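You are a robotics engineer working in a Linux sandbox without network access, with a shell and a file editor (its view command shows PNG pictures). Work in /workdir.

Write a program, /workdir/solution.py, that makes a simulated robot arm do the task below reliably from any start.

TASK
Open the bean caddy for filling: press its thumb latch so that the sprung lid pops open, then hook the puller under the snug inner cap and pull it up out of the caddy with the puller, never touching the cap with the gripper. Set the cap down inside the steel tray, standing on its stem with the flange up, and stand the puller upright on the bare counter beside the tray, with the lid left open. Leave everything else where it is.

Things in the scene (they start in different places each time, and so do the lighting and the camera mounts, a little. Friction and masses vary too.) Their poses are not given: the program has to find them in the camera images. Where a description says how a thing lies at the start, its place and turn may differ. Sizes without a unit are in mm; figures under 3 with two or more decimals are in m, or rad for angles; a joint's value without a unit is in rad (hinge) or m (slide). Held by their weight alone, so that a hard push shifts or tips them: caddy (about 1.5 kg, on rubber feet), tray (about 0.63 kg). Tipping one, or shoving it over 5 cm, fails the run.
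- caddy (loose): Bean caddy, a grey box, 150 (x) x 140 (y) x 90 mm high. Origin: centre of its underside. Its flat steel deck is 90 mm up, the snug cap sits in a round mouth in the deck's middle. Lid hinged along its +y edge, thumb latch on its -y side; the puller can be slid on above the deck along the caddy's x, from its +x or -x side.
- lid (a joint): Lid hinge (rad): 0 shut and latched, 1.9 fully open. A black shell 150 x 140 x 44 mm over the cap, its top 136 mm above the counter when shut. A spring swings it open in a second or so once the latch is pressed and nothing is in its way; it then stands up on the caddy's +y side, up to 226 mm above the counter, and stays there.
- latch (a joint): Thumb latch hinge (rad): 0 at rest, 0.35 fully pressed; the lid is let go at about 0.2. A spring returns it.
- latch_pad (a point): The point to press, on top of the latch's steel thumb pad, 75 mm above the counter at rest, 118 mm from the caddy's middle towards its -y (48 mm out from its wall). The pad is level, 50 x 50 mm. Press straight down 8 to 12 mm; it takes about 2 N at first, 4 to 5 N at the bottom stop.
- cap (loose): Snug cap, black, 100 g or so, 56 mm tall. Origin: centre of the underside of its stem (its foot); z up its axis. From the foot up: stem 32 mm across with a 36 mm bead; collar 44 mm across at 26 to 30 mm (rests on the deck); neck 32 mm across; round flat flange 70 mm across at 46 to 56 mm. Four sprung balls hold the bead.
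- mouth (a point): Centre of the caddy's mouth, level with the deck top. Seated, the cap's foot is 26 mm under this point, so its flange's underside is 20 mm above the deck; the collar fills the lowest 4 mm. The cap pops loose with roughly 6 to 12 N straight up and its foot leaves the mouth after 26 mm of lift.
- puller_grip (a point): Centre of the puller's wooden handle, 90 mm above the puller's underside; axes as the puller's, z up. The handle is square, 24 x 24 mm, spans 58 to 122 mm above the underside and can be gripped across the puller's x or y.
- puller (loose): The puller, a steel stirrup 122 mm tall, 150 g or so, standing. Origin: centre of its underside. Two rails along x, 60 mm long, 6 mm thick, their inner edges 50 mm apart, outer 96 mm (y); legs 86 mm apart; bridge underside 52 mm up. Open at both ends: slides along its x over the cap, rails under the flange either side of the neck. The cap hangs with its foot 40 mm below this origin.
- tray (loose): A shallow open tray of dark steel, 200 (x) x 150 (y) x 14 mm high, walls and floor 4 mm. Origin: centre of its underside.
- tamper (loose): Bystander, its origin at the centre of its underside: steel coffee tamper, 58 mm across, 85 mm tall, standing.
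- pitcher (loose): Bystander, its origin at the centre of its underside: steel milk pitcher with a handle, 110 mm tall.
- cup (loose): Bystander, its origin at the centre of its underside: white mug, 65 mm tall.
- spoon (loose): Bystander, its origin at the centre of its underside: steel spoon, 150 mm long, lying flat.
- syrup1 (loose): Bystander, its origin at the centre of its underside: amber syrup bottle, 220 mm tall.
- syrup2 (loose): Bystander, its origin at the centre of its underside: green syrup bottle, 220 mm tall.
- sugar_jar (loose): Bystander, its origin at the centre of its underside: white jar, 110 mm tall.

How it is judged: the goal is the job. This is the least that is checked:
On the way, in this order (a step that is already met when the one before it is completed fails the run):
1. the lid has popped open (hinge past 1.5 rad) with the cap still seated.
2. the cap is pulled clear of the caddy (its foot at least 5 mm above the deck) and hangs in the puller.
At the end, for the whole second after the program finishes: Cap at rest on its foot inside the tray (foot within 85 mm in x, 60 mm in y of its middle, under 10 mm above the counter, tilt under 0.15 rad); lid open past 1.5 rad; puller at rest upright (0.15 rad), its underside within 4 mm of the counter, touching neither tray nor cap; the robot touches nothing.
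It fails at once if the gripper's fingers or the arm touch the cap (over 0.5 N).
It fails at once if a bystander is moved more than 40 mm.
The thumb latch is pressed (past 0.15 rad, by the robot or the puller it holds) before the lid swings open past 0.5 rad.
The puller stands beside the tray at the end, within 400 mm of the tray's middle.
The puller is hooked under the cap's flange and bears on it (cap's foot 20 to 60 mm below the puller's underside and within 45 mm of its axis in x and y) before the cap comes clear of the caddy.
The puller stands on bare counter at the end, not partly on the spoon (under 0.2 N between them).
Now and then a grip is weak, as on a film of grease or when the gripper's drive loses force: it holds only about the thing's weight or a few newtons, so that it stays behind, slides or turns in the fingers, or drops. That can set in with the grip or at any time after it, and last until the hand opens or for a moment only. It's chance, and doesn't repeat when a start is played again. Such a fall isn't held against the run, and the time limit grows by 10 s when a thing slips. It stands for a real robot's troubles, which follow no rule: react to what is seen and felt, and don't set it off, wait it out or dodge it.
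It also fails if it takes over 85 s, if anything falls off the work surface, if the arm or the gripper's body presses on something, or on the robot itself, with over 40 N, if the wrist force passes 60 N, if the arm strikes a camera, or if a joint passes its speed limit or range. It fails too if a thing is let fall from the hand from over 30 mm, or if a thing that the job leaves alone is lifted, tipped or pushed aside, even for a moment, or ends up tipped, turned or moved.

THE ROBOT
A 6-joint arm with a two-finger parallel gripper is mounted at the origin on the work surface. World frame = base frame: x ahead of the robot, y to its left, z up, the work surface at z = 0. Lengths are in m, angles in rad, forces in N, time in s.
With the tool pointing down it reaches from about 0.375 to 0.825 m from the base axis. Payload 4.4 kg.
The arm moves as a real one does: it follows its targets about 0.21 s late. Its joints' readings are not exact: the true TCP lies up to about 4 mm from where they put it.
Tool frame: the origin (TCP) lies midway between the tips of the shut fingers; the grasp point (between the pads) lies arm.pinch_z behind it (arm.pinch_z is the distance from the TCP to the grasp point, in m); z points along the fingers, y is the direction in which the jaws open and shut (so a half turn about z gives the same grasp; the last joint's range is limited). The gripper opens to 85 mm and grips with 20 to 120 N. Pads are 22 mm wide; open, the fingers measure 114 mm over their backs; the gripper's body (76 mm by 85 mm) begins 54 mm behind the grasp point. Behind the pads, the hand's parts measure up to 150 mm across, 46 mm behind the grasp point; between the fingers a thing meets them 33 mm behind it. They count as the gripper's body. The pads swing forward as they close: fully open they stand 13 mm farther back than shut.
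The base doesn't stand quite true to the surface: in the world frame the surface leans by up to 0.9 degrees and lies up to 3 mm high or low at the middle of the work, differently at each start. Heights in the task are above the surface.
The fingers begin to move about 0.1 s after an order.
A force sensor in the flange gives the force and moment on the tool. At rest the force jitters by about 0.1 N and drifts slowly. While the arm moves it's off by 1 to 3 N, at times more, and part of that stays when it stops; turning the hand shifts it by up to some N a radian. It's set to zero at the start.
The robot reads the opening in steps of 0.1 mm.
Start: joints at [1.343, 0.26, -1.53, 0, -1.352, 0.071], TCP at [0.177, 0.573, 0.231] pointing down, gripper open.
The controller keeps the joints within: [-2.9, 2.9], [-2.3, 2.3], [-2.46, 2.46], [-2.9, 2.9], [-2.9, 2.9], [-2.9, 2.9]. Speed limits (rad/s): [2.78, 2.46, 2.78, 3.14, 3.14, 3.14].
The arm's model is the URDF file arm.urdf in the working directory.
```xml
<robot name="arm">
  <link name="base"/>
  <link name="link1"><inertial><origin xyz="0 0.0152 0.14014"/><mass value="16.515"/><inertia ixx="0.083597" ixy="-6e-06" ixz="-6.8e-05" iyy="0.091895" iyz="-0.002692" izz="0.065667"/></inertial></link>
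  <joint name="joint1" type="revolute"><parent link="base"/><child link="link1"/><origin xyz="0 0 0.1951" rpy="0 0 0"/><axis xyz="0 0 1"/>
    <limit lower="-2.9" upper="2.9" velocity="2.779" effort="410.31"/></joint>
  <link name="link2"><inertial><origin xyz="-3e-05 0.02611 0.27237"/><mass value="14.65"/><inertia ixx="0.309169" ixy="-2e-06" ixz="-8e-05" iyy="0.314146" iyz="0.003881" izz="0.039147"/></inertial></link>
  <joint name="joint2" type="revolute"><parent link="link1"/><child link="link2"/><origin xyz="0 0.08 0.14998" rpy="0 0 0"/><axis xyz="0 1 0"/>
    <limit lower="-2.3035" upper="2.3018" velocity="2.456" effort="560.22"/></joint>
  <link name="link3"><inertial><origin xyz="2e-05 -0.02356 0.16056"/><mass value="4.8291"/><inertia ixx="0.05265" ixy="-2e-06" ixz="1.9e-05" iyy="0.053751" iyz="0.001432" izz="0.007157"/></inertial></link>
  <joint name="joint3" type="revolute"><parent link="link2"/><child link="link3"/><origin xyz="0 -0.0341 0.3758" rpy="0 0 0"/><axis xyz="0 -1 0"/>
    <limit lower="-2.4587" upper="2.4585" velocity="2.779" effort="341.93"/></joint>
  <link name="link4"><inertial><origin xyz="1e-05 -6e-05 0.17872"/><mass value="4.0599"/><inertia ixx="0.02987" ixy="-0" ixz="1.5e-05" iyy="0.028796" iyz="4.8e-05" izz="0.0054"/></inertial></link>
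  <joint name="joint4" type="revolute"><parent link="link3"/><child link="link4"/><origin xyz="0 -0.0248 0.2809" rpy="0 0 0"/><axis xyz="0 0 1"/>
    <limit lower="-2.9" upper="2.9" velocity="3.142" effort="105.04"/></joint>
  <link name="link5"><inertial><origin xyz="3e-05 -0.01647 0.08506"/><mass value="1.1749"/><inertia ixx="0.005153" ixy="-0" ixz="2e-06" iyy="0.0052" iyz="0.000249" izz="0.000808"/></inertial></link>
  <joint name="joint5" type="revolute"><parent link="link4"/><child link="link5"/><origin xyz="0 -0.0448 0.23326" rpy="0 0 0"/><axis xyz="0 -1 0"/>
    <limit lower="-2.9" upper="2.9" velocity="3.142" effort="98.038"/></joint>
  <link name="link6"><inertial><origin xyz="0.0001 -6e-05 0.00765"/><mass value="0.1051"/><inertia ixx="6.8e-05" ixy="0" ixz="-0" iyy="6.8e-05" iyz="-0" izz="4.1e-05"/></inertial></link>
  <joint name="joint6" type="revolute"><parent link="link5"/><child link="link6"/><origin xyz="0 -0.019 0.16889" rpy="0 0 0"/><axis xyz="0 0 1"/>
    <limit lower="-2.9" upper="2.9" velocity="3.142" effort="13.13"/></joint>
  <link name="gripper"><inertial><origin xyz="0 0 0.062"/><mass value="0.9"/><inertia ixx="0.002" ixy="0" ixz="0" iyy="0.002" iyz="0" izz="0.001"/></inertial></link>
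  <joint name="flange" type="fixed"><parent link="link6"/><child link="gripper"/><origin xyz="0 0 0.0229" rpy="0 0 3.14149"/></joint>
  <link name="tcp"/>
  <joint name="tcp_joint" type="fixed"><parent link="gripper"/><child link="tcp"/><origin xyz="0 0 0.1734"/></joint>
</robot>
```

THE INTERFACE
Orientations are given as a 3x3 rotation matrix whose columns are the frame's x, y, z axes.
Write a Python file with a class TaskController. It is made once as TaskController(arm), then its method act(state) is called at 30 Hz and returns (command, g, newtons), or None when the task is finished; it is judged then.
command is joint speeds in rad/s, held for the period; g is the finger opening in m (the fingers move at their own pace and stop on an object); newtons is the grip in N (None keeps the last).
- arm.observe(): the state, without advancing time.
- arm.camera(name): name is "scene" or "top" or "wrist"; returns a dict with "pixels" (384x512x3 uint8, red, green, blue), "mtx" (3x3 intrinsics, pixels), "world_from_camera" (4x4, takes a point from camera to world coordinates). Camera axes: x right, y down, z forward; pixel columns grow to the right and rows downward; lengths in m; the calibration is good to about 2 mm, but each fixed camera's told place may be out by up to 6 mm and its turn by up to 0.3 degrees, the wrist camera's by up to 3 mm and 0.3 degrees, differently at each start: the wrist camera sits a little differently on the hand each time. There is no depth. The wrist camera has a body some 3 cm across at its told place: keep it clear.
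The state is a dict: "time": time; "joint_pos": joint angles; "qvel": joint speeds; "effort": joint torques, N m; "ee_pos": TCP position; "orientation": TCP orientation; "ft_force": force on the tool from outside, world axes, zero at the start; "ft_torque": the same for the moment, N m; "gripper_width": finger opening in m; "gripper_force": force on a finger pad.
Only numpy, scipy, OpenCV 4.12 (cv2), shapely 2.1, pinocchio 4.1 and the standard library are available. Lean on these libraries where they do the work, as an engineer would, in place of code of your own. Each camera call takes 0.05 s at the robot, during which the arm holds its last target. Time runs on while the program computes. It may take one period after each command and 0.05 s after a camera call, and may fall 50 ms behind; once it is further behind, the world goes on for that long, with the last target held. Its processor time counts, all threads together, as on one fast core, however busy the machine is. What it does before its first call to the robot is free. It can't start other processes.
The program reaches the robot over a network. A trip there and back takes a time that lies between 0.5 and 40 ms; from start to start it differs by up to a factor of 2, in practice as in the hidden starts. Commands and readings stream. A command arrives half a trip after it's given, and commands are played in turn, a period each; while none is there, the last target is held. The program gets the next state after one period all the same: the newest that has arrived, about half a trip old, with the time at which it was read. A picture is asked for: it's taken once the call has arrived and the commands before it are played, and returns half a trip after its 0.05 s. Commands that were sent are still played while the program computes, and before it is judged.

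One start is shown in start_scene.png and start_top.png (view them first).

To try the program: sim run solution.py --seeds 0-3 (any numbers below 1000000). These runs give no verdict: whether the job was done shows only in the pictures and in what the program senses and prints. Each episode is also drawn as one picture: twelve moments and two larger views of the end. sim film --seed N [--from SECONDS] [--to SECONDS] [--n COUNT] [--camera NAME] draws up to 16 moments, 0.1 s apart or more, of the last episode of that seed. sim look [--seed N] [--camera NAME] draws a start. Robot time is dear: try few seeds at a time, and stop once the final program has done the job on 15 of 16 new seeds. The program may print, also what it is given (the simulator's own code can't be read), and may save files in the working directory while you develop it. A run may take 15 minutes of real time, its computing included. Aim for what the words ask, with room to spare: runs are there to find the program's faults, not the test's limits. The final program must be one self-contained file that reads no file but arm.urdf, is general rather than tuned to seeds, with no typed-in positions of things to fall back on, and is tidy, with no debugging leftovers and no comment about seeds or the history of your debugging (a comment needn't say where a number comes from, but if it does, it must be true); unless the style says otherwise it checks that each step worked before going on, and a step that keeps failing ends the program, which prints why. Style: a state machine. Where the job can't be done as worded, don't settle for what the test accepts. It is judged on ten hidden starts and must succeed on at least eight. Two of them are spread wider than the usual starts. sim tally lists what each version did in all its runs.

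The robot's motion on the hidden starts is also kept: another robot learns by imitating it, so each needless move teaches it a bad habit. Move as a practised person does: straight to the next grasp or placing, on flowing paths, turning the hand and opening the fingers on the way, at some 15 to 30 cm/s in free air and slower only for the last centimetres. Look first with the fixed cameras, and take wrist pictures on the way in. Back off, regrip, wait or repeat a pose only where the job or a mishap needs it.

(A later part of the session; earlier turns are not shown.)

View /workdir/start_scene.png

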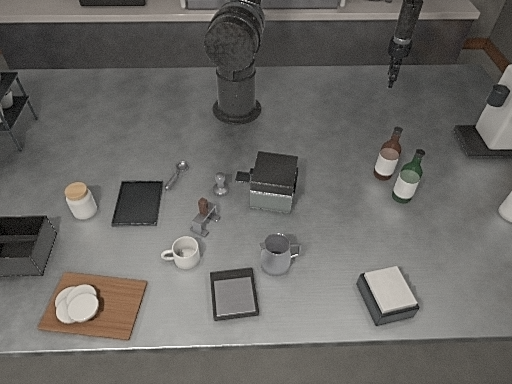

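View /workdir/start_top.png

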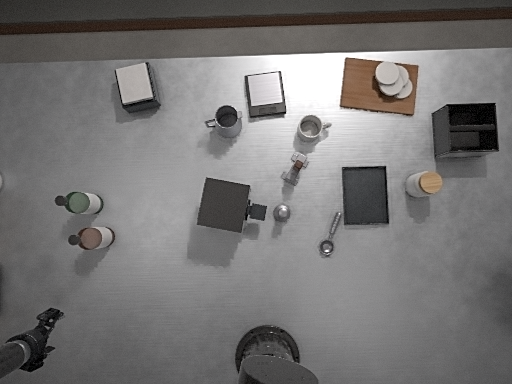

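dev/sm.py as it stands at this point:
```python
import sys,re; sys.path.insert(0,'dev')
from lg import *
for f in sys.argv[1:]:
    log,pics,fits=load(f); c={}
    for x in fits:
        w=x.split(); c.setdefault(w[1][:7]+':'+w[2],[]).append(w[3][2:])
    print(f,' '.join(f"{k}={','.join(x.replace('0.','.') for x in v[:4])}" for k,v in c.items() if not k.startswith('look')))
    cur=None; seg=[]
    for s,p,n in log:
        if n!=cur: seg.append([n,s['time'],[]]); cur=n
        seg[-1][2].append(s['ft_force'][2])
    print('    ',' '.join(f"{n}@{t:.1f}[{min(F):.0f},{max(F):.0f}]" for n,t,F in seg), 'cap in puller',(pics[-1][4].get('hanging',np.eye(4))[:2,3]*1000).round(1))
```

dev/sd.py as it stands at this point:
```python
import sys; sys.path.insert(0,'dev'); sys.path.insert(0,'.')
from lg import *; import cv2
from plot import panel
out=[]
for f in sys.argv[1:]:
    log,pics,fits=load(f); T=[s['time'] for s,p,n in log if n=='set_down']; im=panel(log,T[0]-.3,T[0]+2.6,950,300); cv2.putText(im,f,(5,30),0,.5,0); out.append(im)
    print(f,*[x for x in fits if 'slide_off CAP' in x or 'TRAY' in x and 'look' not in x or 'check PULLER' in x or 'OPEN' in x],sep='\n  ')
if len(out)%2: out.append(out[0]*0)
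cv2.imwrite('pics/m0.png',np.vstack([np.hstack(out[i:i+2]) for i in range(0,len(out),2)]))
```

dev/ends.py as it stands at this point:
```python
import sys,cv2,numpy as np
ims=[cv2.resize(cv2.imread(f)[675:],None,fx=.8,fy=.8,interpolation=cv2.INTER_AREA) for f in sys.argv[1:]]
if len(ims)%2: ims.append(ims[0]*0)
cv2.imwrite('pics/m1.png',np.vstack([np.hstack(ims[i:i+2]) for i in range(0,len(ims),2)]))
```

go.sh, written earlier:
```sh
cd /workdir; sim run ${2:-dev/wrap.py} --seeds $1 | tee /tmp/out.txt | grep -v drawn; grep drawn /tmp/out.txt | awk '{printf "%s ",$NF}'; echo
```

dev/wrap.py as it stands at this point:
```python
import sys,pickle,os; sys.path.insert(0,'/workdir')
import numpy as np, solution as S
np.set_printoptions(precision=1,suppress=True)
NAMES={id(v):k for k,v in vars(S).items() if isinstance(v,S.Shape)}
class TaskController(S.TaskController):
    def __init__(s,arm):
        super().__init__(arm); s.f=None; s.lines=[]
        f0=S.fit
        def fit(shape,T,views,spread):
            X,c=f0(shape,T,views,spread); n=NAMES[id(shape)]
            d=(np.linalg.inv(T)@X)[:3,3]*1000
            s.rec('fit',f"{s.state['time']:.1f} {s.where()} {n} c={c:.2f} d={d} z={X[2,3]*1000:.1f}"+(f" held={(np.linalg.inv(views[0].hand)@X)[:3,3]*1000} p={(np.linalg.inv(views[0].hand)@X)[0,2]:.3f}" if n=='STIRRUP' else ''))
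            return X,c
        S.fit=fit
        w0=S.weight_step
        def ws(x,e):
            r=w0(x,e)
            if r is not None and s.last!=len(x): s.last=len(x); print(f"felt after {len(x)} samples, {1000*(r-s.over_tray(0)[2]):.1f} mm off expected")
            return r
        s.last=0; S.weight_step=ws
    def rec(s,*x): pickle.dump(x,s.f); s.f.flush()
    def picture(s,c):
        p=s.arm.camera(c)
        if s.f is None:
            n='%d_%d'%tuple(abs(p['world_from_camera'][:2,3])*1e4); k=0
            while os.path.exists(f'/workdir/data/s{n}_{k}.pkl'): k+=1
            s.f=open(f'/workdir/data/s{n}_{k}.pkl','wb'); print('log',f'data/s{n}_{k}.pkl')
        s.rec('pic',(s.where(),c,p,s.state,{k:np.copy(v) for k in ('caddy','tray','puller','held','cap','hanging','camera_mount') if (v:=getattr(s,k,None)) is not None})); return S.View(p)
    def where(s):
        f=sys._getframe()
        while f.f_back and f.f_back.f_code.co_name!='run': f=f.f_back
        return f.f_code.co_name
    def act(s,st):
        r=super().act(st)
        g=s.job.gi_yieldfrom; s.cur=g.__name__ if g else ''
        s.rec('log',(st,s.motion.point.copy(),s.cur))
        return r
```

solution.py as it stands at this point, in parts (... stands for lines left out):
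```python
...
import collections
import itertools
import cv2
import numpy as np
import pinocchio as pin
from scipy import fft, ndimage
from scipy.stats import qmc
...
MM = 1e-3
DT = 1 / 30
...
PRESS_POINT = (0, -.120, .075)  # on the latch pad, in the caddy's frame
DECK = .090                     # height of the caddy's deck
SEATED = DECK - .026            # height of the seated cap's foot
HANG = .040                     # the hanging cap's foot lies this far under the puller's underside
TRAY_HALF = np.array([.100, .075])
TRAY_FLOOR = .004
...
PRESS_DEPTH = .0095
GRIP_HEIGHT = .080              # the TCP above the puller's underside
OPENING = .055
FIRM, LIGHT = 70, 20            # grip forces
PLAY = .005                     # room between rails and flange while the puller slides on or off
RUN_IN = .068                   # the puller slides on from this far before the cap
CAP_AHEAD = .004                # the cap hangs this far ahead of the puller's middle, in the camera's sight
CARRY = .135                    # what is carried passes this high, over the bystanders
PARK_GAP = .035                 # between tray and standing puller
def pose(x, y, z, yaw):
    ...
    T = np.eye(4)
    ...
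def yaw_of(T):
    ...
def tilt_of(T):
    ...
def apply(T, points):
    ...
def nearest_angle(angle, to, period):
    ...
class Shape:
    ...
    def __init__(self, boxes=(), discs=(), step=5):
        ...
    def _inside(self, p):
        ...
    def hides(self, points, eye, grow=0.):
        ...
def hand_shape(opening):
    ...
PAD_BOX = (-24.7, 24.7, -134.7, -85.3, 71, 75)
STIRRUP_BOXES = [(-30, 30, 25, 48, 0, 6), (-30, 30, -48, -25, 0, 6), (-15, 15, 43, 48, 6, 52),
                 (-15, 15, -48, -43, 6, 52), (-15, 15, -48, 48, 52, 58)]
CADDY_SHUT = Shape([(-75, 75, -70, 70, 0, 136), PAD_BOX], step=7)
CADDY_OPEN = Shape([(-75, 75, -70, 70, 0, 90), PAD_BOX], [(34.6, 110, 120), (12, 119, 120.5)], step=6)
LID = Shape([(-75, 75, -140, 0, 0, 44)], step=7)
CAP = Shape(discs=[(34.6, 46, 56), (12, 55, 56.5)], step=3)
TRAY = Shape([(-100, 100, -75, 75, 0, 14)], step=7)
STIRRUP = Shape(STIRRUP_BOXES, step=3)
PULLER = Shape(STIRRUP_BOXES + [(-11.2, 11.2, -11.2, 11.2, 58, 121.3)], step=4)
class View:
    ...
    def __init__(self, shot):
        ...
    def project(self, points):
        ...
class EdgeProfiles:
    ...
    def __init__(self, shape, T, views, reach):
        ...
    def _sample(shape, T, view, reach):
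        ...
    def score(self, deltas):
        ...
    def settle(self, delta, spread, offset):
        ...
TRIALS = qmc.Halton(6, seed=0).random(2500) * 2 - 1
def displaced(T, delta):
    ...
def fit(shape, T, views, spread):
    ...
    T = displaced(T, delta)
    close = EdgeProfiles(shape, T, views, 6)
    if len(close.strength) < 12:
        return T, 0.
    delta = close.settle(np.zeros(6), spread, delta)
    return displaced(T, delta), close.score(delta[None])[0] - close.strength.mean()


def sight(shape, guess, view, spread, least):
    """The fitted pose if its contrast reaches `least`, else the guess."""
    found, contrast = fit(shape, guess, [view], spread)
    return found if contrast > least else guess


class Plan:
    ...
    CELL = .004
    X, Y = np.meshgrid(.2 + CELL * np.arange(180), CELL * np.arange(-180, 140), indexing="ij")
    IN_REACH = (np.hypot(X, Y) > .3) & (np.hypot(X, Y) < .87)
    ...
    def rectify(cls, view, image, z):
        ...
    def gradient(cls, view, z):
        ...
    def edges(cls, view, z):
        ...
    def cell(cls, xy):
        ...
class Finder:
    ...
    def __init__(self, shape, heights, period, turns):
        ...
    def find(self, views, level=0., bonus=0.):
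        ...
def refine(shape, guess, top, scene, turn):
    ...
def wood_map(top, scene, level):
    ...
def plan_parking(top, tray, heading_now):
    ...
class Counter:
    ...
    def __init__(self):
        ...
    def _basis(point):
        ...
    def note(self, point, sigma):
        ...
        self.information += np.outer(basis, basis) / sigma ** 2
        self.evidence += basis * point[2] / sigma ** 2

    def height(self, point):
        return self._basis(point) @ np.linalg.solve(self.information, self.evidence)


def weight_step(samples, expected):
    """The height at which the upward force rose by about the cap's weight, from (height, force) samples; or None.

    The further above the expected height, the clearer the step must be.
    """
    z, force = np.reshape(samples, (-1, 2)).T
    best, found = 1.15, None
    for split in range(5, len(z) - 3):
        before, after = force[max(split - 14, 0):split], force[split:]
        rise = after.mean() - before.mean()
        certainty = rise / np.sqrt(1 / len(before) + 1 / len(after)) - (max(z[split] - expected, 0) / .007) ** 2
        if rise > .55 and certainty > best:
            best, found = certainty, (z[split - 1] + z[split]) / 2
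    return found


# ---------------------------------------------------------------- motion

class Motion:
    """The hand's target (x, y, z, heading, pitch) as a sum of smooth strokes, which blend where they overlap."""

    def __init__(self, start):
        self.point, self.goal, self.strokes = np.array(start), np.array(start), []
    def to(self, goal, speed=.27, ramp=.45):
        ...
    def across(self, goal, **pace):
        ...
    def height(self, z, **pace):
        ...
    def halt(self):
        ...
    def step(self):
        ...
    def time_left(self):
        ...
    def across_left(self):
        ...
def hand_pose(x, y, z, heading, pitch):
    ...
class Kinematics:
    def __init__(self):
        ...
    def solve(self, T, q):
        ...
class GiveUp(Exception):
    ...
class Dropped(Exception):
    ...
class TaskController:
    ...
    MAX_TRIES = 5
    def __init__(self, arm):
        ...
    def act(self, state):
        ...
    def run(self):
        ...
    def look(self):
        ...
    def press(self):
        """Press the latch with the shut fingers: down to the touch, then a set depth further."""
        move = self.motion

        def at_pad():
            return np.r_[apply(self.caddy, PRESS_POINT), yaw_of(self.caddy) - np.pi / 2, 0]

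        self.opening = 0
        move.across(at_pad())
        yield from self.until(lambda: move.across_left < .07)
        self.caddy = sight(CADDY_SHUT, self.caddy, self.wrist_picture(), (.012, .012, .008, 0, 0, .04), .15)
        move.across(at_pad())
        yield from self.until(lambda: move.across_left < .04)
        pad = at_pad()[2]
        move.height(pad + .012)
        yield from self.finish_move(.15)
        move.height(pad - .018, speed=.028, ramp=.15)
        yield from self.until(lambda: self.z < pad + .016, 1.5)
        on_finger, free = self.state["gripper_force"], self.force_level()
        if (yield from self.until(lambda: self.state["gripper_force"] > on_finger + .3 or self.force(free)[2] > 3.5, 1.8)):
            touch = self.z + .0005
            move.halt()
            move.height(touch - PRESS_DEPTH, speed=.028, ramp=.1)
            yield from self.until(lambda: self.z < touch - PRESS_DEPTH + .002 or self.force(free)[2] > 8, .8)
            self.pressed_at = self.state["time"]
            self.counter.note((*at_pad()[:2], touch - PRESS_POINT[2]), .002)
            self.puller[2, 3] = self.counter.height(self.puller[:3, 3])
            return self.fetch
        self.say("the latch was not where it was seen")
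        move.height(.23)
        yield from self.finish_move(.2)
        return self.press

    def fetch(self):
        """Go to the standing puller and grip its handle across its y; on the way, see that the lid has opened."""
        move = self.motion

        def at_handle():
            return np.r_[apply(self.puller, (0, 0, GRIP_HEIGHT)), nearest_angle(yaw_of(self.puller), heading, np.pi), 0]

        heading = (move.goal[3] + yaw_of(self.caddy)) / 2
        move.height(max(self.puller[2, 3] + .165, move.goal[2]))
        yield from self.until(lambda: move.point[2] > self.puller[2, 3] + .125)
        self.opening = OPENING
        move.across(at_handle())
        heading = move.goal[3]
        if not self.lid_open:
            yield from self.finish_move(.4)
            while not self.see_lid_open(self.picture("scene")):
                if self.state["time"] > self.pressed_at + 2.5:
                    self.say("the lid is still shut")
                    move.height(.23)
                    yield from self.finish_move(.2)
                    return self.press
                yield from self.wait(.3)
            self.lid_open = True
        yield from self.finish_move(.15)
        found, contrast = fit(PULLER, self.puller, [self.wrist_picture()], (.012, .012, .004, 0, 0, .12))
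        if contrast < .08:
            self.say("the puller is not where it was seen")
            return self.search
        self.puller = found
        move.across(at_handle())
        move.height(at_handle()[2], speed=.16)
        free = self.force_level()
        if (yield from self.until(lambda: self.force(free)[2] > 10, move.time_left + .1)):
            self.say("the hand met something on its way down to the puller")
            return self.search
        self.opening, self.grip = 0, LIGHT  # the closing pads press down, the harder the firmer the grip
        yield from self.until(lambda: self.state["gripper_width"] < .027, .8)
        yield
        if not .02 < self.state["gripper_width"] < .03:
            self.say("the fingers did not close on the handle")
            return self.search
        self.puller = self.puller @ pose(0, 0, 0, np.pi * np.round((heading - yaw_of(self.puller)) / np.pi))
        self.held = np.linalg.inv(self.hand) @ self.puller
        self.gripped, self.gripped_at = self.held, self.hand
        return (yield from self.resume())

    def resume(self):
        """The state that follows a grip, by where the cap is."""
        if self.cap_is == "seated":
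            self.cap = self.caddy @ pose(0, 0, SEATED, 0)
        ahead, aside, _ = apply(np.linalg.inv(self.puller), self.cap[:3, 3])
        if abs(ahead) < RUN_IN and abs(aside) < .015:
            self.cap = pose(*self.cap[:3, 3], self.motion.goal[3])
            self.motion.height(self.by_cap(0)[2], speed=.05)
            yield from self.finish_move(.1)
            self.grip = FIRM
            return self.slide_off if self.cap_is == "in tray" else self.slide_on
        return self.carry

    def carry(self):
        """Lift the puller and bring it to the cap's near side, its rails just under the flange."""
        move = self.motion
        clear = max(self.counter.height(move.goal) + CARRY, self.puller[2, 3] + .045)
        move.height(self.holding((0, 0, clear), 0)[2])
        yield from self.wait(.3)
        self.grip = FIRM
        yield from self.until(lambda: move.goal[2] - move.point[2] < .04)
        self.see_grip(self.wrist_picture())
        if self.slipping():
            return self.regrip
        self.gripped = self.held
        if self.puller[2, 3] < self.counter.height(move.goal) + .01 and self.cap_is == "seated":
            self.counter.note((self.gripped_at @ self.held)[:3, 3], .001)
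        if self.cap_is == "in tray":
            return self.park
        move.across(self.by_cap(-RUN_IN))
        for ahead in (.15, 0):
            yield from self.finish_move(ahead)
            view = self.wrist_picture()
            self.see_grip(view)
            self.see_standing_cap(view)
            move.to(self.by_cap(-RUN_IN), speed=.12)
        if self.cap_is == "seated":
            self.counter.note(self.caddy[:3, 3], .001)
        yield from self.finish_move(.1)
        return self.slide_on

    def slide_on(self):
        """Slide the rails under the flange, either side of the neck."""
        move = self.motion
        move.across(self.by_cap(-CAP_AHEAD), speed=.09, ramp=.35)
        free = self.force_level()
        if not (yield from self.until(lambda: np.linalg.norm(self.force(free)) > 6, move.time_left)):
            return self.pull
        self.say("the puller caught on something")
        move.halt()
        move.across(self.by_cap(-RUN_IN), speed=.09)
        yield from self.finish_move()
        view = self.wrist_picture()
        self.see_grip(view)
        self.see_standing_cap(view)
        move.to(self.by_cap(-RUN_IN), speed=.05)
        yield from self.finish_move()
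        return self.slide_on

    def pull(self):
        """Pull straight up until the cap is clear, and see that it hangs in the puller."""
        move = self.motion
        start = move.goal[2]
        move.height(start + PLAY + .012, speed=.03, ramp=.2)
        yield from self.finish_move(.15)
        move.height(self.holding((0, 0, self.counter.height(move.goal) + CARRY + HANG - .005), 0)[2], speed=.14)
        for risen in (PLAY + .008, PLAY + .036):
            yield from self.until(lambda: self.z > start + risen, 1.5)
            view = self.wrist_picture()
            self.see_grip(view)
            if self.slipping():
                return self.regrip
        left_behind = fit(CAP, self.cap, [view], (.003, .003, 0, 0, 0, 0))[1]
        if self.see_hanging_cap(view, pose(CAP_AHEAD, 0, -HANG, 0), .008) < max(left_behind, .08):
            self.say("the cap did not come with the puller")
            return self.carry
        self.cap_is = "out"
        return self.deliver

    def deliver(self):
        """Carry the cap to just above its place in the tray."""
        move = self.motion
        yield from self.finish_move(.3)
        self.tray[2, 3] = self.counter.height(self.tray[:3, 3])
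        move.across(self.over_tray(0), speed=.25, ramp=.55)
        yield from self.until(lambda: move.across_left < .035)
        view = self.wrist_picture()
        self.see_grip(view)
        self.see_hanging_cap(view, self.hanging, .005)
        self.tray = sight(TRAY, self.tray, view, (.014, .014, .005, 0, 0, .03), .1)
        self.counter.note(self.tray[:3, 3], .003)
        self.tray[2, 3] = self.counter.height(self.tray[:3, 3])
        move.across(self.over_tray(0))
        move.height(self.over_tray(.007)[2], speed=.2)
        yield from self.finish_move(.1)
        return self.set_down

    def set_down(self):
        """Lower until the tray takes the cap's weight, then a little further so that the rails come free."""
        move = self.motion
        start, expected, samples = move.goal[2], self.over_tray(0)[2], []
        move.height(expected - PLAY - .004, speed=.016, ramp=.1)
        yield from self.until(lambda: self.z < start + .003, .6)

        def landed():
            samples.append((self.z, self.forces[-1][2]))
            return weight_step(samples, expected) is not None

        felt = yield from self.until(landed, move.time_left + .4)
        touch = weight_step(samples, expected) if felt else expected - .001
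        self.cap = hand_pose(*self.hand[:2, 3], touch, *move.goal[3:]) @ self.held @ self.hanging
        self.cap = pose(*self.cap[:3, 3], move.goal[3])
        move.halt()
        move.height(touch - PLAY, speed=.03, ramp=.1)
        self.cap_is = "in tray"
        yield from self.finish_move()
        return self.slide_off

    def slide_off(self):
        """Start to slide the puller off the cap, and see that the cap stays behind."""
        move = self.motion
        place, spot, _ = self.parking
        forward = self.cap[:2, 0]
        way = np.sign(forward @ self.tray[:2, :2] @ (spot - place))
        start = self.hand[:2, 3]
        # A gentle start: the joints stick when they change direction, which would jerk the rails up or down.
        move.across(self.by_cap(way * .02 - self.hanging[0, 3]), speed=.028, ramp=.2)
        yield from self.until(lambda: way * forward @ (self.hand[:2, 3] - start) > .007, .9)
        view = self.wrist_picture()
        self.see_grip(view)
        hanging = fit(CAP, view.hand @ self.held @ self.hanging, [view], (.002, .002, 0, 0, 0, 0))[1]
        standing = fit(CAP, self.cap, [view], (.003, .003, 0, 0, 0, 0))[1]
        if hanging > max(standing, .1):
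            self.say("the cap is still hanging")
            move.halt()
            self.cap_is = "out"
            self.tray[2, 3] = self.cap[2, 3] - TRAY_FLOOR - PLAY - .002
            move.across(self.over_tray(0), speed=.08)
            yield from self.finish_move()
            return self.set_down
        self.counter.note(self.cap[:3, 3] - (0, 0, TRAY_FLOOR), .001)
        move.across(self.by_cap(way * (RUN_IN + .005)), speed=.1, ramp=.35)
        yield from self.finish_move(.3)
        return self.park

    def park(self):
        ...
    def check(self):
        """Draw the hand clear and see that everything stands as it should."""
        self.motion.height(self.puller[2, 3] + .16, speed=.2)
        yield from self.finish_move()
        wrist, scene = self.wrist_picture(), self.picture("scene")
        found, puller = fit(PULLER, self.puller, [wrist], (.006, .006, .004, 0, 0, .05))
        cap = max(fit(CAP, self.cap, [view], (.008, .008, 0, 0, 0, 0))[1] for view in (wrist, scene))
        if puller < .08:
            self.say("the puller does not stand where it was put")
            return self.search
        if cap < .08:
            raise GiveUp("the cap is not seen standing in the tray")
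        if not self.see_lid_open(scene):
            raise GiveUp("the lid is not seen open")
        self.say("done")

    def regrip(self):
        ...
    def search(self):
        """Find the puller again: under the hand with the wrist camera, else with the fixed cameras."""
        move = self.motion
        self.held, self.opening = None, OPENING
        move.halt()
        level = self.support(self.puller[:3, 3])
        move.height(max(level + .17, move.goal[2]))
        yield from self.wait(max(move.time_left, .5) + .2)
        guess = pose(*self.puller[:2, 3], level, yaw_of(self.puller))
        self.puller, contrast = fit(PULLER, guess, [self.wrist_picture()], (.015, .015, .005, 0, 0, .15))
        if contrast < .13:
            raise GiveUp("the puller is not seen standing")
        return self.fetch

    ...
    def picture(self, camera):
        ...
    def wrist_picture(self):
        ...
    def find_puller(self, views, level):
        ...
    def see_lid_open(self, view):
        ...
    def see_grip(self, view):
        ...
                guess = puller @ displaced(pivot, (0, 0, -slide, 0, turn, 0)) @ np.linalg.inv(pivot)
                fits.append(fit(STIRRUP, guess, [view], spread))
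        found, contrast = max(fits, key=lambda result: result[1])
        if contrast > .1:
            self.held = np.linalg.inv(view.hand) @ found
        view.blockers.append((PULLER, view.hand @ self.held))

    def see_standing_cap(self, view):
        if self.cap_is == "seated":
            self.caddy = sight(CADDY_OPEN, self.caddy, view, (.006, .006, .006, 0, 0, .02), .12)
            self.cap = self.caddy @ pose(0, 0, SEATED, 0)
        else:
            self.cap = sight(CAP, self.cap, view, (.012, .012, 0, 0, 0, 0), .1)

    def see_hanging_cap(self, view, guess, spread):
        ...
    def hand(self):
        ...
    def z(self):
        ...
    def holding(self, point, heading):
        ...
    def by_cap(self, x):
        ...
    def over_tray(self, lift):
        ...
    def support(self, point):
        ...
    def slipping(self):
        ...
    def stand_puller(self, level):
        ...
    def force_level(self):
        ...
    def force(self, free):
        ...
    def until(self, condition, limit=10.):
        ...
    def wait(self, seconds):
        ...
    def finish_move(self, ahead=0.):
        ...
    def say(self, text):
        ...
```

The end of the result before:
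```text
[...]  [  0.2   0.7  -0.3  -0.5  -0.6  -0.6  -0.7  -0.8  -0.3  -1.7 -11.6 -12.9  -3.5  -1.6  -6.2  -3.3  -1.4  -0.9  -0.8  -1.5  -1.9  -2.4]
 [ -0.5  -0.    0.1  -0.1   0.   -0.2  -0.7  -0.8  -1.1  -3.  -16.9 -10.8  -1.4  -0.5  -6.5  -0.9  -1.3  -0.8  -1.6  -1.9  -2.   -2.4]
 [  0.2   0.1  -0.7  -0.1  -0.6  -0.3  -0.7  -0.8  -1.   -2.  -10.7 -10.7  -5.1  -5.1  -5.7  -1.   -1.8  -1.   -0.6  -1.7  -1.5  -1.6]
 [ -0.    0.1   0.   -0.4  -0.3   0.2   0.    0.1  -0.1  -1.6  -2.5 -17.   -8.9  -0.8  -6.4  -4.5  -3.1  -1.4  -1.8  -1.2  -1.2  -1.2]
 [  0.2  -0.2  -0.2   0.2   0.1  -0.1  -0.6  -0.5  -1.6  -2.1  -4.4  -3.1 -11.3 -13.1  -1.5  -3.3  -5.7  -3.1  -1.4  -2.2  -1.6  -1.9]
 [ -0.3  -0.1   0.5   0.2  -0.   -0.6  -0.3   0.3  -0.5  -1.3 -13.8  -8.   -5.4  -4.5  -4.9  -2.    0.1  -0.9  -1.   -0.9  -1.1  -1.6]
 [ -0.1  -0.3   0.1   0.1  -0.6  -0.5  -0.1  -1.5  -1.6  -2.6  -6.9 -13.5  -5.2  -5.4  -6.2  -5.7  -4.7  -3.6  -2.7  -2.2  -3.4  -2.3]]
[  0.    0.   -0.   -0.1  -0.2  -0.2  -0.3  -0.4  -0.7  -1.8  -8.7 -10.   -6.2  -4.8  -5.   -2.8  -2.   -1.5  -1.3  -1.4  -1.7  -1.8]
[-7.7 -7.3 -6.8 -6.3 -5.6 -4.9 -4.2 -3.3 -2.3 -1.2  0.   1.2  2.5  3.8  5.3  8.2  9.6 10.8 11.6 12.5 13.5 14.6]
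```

```bash
cd /workdir; python3 - <<'E'
s=open('solution.py').read()
def R(a,b):
    global s
    assert s.count(a)==1,(s.count(a),a); s=s.replace(a,b)
def B(a,b,new):
    global s
    i=s.index(a); j=s.index(b,i); s=s[:i]+new+s[j:]
B("def weight_step(","# ---------------------------------------------------------------- motion",'''def left_behind_at(view, hanging, track):
    """Where on its way down the cap stopped: the point of `track` (its foot's path had it gone on hanging,
    ending at the pose `hanging`) that fits the picture best."""
    track = np.vstack([track, hanging[:3, 3]])
    steps = np.arange(len(track))
    points = np.transpose([np.interp(np.linspace(0, steps[-1], 120), steps, values) for values in track.T])
    deltas = np.c_[apply(np.linalg.inv(hanging), points), np.zeros((len(points), 3))]
    return points[EdgeProfiles(CAP, hanging, [view], 12).score(deltas).argmax()]


''')
B("    def set_down(self):","    def slide_off(self):",'''    def set_down(self):
        """Lower until the cap is seen to stay behind on the tray's floor while the rails go on down."""
        move = self.motion
        expected, track = self.over_tray(0)[2], []
        move.height(expected - PLAY - .01, speed=.018, ramp=.1)
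        yield from self.until(lambda: self.z < expected + .014, .6)
        view = self.wrist_picture()
        self.see_grip(view)
        self.see_hanging_cap(view, self.hanging, .003)
        in_hand = self.held @ self.hanging

        def lower_than(z):
            track.append((self.hand @ in_hand)[:3, 3])
            return self.z < z

        look_at = expected
        while (yield from self.until(lambda: lower_than(look_at), move.time_left + .3)):
            view = self.wrist_picture()
            self.see_grip(view)
            hanging = view.hand @ in_hand
            foot = left_behind_at(view, hanging, track)
            rise = foot[2] - hanging[2, 3]
            if rise > .0025:
                self.cap, self.cap_is = pose(*foot, move.goal[3]), "in tray"
                move.halt()
                move.height(self.by_cap(0)[2], speed=.03, ramp=.1)
                return self.slide_off
            look_at = view.hand[2, 3] - max(.0035 - rise, .002)
        self.say("the cap has not been seen to land")
        self.tray[2, 3] -= .008
        return self.set_down

''')
B("        for ahead in (.15, 0):","        if self.cap_is == \"seated\":\n            self.counter.note(self.caddy",'''        views = []
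        for ahead in (.15, 0):
            yield from self.finish_move(ahead)
            views.append(self.wrist_picture())
            self.see_grip(views[-1])
            self.see_standing_cap(views)
            move.to(self.by_cap(-RUN_IN), speed=.12)
''')
R("        self.see_standing_cap(view)\n","        self.see_standing_cap([view])\n")
R("def see_standing_cap(self, view):","def see_standing_cap(self, views):")
R("sight(CADDY_OPEN, self.caddy, view,","sight(CADDY_OPEN, self.caddy, views,")
R("sight(CAP, self.cap, view,","sight(CAP, self.cap, views,")
R("sight(TRAY, self.tray, view,","sight(TRAY, self.tray, [view],")
R("self.caddy, self.wrist_picture(), (.012, .012, .008, 0, 0, .04), .15)","self.caddy, [self.wrist_picture()], (.012, .012, .008, 0, 0, .04), .12)")
R("def sight(shape, guess, view, spread","def sight(shape, guess, views, spread")
R("found, contrast = fit(shape, guess, [view], spread)","found, contrast = fit(shape, guess, views, spread)")
R("start + PLAY + .012, speed=.03","start + PLAY + .011, speed=.026")
R('''        heading = move.goal[3]
        if not self.lid_open:''','''        heading = move.goal[3]
        if move.goal[2] > hover:
            yield from self.until(lambda: move.across_left < .03)
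            move.height(hover)
        if not self.lid_open:''')
R('''        move.height(max(self.puller[2, 3] + .165, move.goal[2]))
''','''        hover = self.puller[2, 3] + .165
        move.height(max(hover, move.goal[2]))
''')
R("if move.goal[2] > hover:","if move.goal[2] > hover + .01:")
B("        wrist, scene = self.wrist_picture()","        if puller < .08:",'''        wrist, scene, top = self.wrist_picture(), self.picture("scene"), self.picture("top")
        puller = fit(PULLER, self.puller, [wrist], (.006, .006, .004, 0, 0, .05))[1]
        cap = max(fit(CAP, self.cap, [view], (.012, .012, 0, 0, 0, 0))[1] for view in (wrist, scene, top))
''')
R('''        if contrast < .13:
            raise GiveUp("the puller is not seen standing")
        return self.fetch
''','''        if contrast > .13:
            return self.fetch
        bearing = np.arctan2(guess[1, 3], guess[0, 3])
        bearing += -.8 if bearing > -.1 else .8
        move.height(.3)
        yield from self.finish_move(.3)
        move.across(np.r_[.42 * np.cos(bearing), .42 * np.sin(bearing), 0, move.goal[3], 0])
        yield from self.wait(move.time_left + .1)
        views = self.picture("top"), self.picture("scene")
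        counter = self.counter.height(guess[:3, 3])
        self.puller, contrast = max((self.find_puller(views, counter + up) for up in (0, DECK)), key=lambda r: r[1])
        if contrast < .1:
            raise GiveUp("the puller is not seen standing anywhere")
        return self.fetch
''')
open('solution.py','w').write(s)
w=open('dev/wrap.py').read()
i=w.index("        w0=S.weight"); j=w.index("    def rec")
w=w[:i]+'''        w0=S.left_behind_at
        def ws(v,h,t):
            r=w0(v,h,t); print(f"rise {1000*(r[2]-h[2,3]):.1f} at {1000*(v.hand[2,3]-s.over_tray(0)[2]):.1f} floor {1000*(r[2]-s.tray[2,3]-.004):.1f}",end='; ')
            return r
        S.left_behind_at=ws
'''+w[j:]
open('dev/wrap.py','w').write(w)
E
bash dev/go.sh 12-19; python3 dev/sm.py $(grep -o 'data/s.*pkl' /tmp/out.txt); python3 dev/sd.py $(grep -o 'data/s.*pkl' /tmp/out.txt) >/dev/null;python3 dev/ends.py $(grep -o '/workdir/pics.*png' /tmp/out.txt)
```

View /workdir/pics/m1.png

```text
seed 12: ran (24.32 s, 0.11 s of it while the program computed)
  peaks (forces smoothed over 0.04 s; joint_speed as a share of its limit): {'wrist_N': 14.42, 'joint_speed': 0.37}
  printed:
    log data/s4378_413_0.pkl
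    rise 1.3 at 0.0 floor 1.3; rise 3.3 at -2.5 floor 0.7;  22.9 s  done
seed 13: ran (23.96 s, 0.13 s of it while the program computed)
  peaks (forces smoothed over 0.04 s; joint_speed as a share of its limit): {'wrist_N': 9.87, 'joint_speed': 0.46}
  printed:
    log data/s4755_178_0.pkl
    rise 0.0 at -0.1 floor -0.1; rise 3.6 at -3.6 floor -0.1;  22.4 s  giving up: the cap is not seen standing in the tray
seed 14: ran (22.16 s, 0.1 s of it while the program computed)
  peaks (forces smoothed over 0.04 s; joint_speed as a share of its limit): {'wrist_N': 11.14, 'joint_speed': 0.43}
  printed:
    log data/s4530_323_0.pkl
    rise 0.0 at 0.3 floor 0.2; rise 2.8 at -3.4 floor -0.6;  20.7 s  done
seed 15: ran (22.19 s, 0.07 s of it while the program computed)
  peaks (forces smoothed over 0.04 s; joint_speed as a share of its limit): {'wrist_N': 14.15, 'joint_speed': 0.48}
  printed:
    log data/s4344_155_0.pkl
    rise 3.7 at 0.9 floor 4.1;  20.6 s  giving up: the cap is not seen standing in the tray
seed 16: ran (23.08 s, 0.08 s of it while the program computed)
  peaks (forces smoothed over 0.04 s; joint_speed as a share of its limit): {'wrist_N': 12.06, 'joint_speed': 0.5}
  printed:
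    log data/s4441_108_0.pkl
    rise 0.0 at 0.0 floor -0.1; rise 5.0 at -4.2 floor 1.2;  21.5 s  giving up: the cap is not seen standing in the tray
seed 17: ran (22.76 s, 0.09 s of it while the program computed)
  peaks (forces smoothed over 0.04 s; joint_speed as a share of its limit): {'wrist_N': 11.56, 'joint_speed': 0.51}
  printed:
    log data/s4643_230_0.pkl
    rise -0.0 at -0.5 floor -0.7; rise 3.2 at -4.2 floor -1.0;  21.2 s  giving up: the cap is not seen standing in the tray
seed 18: ran (24.73 s, 0.11 s of it while the program computed)
  peaks (forces smoothed over 0.04 s; joint_speed as a share of its limit): {'wrist_N': 17.37, 'joint_speed': 0.6}
  printed:
    log data/s4355_54_0.pkl
    rise -0.0 at 0.4 floor 0.5; rise 5.0 at -3.2 floor 1.8;  23.2 s  giving up: the cap is not seen standing in the tray
seed 19: ran (24.17 s, 0.14 s of it while the program computed)
  peaks (forces smoothed over 0.04 s; joint_speed as a share of its limit): {'wrist_N': 12.73, 'joint_speed': 0.54}
  printed:
    log data/s4534_87_0.pkl
    rise -0.0 at 0.1 floor 0.1; rise 0.0 at -3.5 floor -3.4; rise 3.4 at -7.0 floor -3.6;  22.6 s  giving up: the cap is not seen standing in the tray
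8 run
/workdir/pics/film_53_12.png /workdir/pics/film_53_13.png /workdir/pics/film_53_14.png /workdir/pics/film_53_15.png /workdir/pics/film_53_16.png /workdir/pics/film_53_17.png /workdir/pics/film_53_18.png /workdir/pics/film_53_19.png 
data/s4378_413_0.pkl press:CADDY_SHUT=.33 fetch:LID=.29,.15 fetch:PULLER=.19 carry:STIRRUP=.22,.23,.24 carry:CADDY_OPEN=.34,.31 pull:STIRRUP=.17,.17 pull:CAP=-.01,.30 deliver:STIRRUP=.19 deliver:CAP=.35 deliver:TRAY=.14 set_dow:STIRRUP=.21,.22,.21 set_dow:CAP=.32 slide_o:STIRRUP=.23 slide_o:CAP=.01,.26 check:PULLER=.19 check:CAP=.00,.07,.24 check:LID=.29,.18
     press@0.0[-2,5] fetch@4.3[-2,6] carry@8.0[-4,15] slide_on@11.8[-2,-0] pull@12.9[-17,-1] deliver@14.2[-4,-0] set_down@17.9[-3,-0] slide_off@18.7[-2,-0] park@20.1[-2,1] check@22.0[-3,1] @22.9[0,0] cap in puller [ 3.8 -1.2]
data/s4755_178_0.pkl press:CADDY_SHUT=.34 fetch:LID=.33,.18 fetch:PULLER=.16 carry:STIRRUP=.24,.26,.22 carry:CADDY_OPEN=.29,.30 pull:STIRRUP=.20,.21 pull:CAP=.03,.22 deliver:STIRRUP=.19 deliver:CAP=.23 deliver:TRAY=.24 set_dow:STIRRUP=.20,.20,.20 set_dow:CAP=.20 slide_o:STIRRUP=.22 slide_o:CAP=.00,.12 check:PULLER=.17 check:CAP=.00,.02,.04
     press@0.0[-2,4] fetch@4.2[-2,5] carry@7.7[-4,9] slide_on@11.3[-3,-1] pull@12.4[-11,-1] deliver@13.7[-4,-1] set_down@17.2[-3,-1] slide_off@18.1[-3,1] park@19.5[-3,1] check@21.6[-2,1] finish_move@22.4[-0,1] @22.7[-0,-0] cap in puller [2.7 0.1]
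data/s4530_323_0.pkl press:CADDY_SHUT=.33 fetch:LID=.28,.10 fetch:PULLER=.21 carry:STIRRUP=.19,.21,.22 carry:CADDY_OPEN=.31,.29 pull:STIRRUP=.16,.15 pull:CAP=-.01,.22 deliver:STIRRUP=.22 deliver:CAP=.26 deliver:TRAY=.25 set_dow:STIRRUP=.20,.21,.20 set_dow:CAP=.13 slide_o:STIRRUP=.22 slide_o:CAP=.02,.11 check:PULLER=.20 check:CAP=.00,.12,.17 check:LID=.28,.10
     press@0.0[-2,4] fetch@4.2[-3,5] carry@7.0[-4,11] slide_on@9.7[-3,-1] pull@10.8[-15,-1] deliver@12.1[-5,-1] set_down@15.6[-4,-2] slide_off@16.5[-3,-1] park@17.9[-4,0] check@19.9[-2,1] @20.7[1,1] cap in puller [ 3.1 -0.9]
data/s4344_155_0.pkl press:CADDY_SHUT=.15 fetch:LID=.33,.15 fetch:PULLER=.16 carry:STIRRUP=.18,.24,.21 carry:CADDY_OPEN=.16,.17 pull:STIRRUP=.19,.17 pull:CAP=-.02,.30 deliver:STIRRUP=.22 deliver:CAP=.26 deliver:TRAY=.22 set_dow:STIRRUP=.22,.21 set_dow:CAP=.21 slide_o:STIRRUP=.23 slide_o:CAP=.02,.17 check:PULLER=.18 check:CAP=.00,.05,.07
     press@0.0[-2,5] fetch@4.5[-2,5] carry@7.3[-4,14] slide_on@10.1[-2,-0] pull@11.2[-17,-1] deliver@12.5[-5,-0] set_down@15.5[-4,-1] slide_off@16.3[-3,-0] park@17.6[-3,1] check@19.8[-1,2] finish_move@20.6[0,2] @20.9[0,0] cap in puller [ 3.2 -0.9]
data/s4441_108_0.pkl press:CADDY_SHUT=.35 fetch:LID=.34,.16 fetch:PULLER=.19 carry:STIRRUP=.23,.22,.19 carry:CADDY_OPEN=.28,.26 pull:STIRRUP=.16,.16 pull:CAP=.06,.27 deliver:STIRRUP=.23 deliver:CAP=.25 deliver:TRAY=.22 set_dow:STIRRUP=.20,.19,.20 set_dow:CAP=.20 slide_o:STIRRUP=.21 slide_o:CAP=.01,.16 check:PULLER=.18 check:CAP=.00,.07,.06
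     press@0.0[-2,5] fetch@4.6[-3,6] carry@8.3[-4,7] slide_on@10.9[-3,-1] pull@12.0[-16,-1] deliver@13.3[-5,-0] set_down@16.3[-3,-1] slide_off@17.2[-3,-0] park@18.5[-2,1] check@20.7[-2,1] finish_move@21.5[-0,1] @21.8[0,0] cap in puller [ 3.  -0.2]
data/s4643_230_0.pkl press:CADDY_SHUT=.28 fetch:LID=.36,.18 fetch:PULLER=.21 carry:STIRRUP=.27,.26,.18 carry:CADDY_OPEN=.27,.26 pull:STIRRUP=.16,.17 pull:CAP=-.00,.30 deliver:STIRRUP=.19 deliver:CAP=.25 deliver:TRAY=.20 set_dow:STIRRUP=.17,.17,.16 set_dow:CAP=.21 slide_o:STIRRUP=.17 slide_o:CAP=.01,.13 check:PULLER=.18 check:CAP=.00,.02,.03
     press@0.0[-2,5] fetch@4.6[-1,10] carry@7.7[-5,12] slide_on@10.4[-2,-1] pull@11.4[-16,-1] deliver@12.8[-4,-1] set_down@15.9[-4,-2] slide_off@16.9[-2,-1] park@18.2[-2,0] check@20.4[-2,2] finish_move@21.2[0,1] @21.5[0,0] cap in puller [ 3.1 -0.4]
data/s4355_54_0.pkl press:CADDY_SHUT=.18 fetch:LID=.29,.17 fetch:PULLER=.19 carry:STIRRUP=.17,.22,.19 carry:CADDY_OPEN=.23,.19 pull:STIRRUP=.14,.18 pull:CAP=-.01,.27 deliver:STIRRUP=.16 deliver:CAP=.29 deliver:TRAY=.17 set_dow:STIRRUP=.19,.19,.19 set_dow:CAP=.27 slide_o:STIRRUP=.19 slide_o:CAP=.00,.17 check:PULLER=.15 check:CAP=.00,.07,.02
     press@0.0[-2,4] fetch@4.3[-2,5] carry@7.8[-4,17] slide_on@11.3[-2,-0] pull@12.4[-14,-1] deliver@13.7[-5,-0] set_down@18.0[-4,-2] slide_off@18.9[-2,-0] park@20.2[-3,0] check@22.3[-2,1] finish_move@23.2[-0,1] @23.4[0,0] cap in puller [ 3.3 -1.7]
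data/s4534_87_0.pkl press:CADDY_SHUT=.17 fetch:LID=.31,.21 fetch:PULLER=.20 carry:STIRRUP=.24,.25,.23 carry:CADDY_OPEN=.19,.18 pull:STIRRUP=.18,.18 pull:CAP=.01,.22 deliver:STIRRUP=.20 deliver:CAP=.22 deliver:TRAY=.20 set_dow:STIRRUP=.20,.21,.21,.20 set_dow:CAP=.14 slide_o:STIRRUP=.23 slide_o:CAP=.03,.12 check:PULLER=.22 check:CAP=.00,.03,.05
     press@0.0[-3,4] fetch@4.2[-3,5] carry@8.1[-5,8] slide_on@11.3[-3,-1] pull@12.4[-19,-2] deliver@13.7[-4,-1] set_down@17.1[-4,-1] slide_off@18.4[-3,-1] park@19.7[-4,0] check@21.8[-2,1] finish_move@22.6[-0,0] @22.9[-0,-0] cap in puller [ 3.3 -1.1]
```

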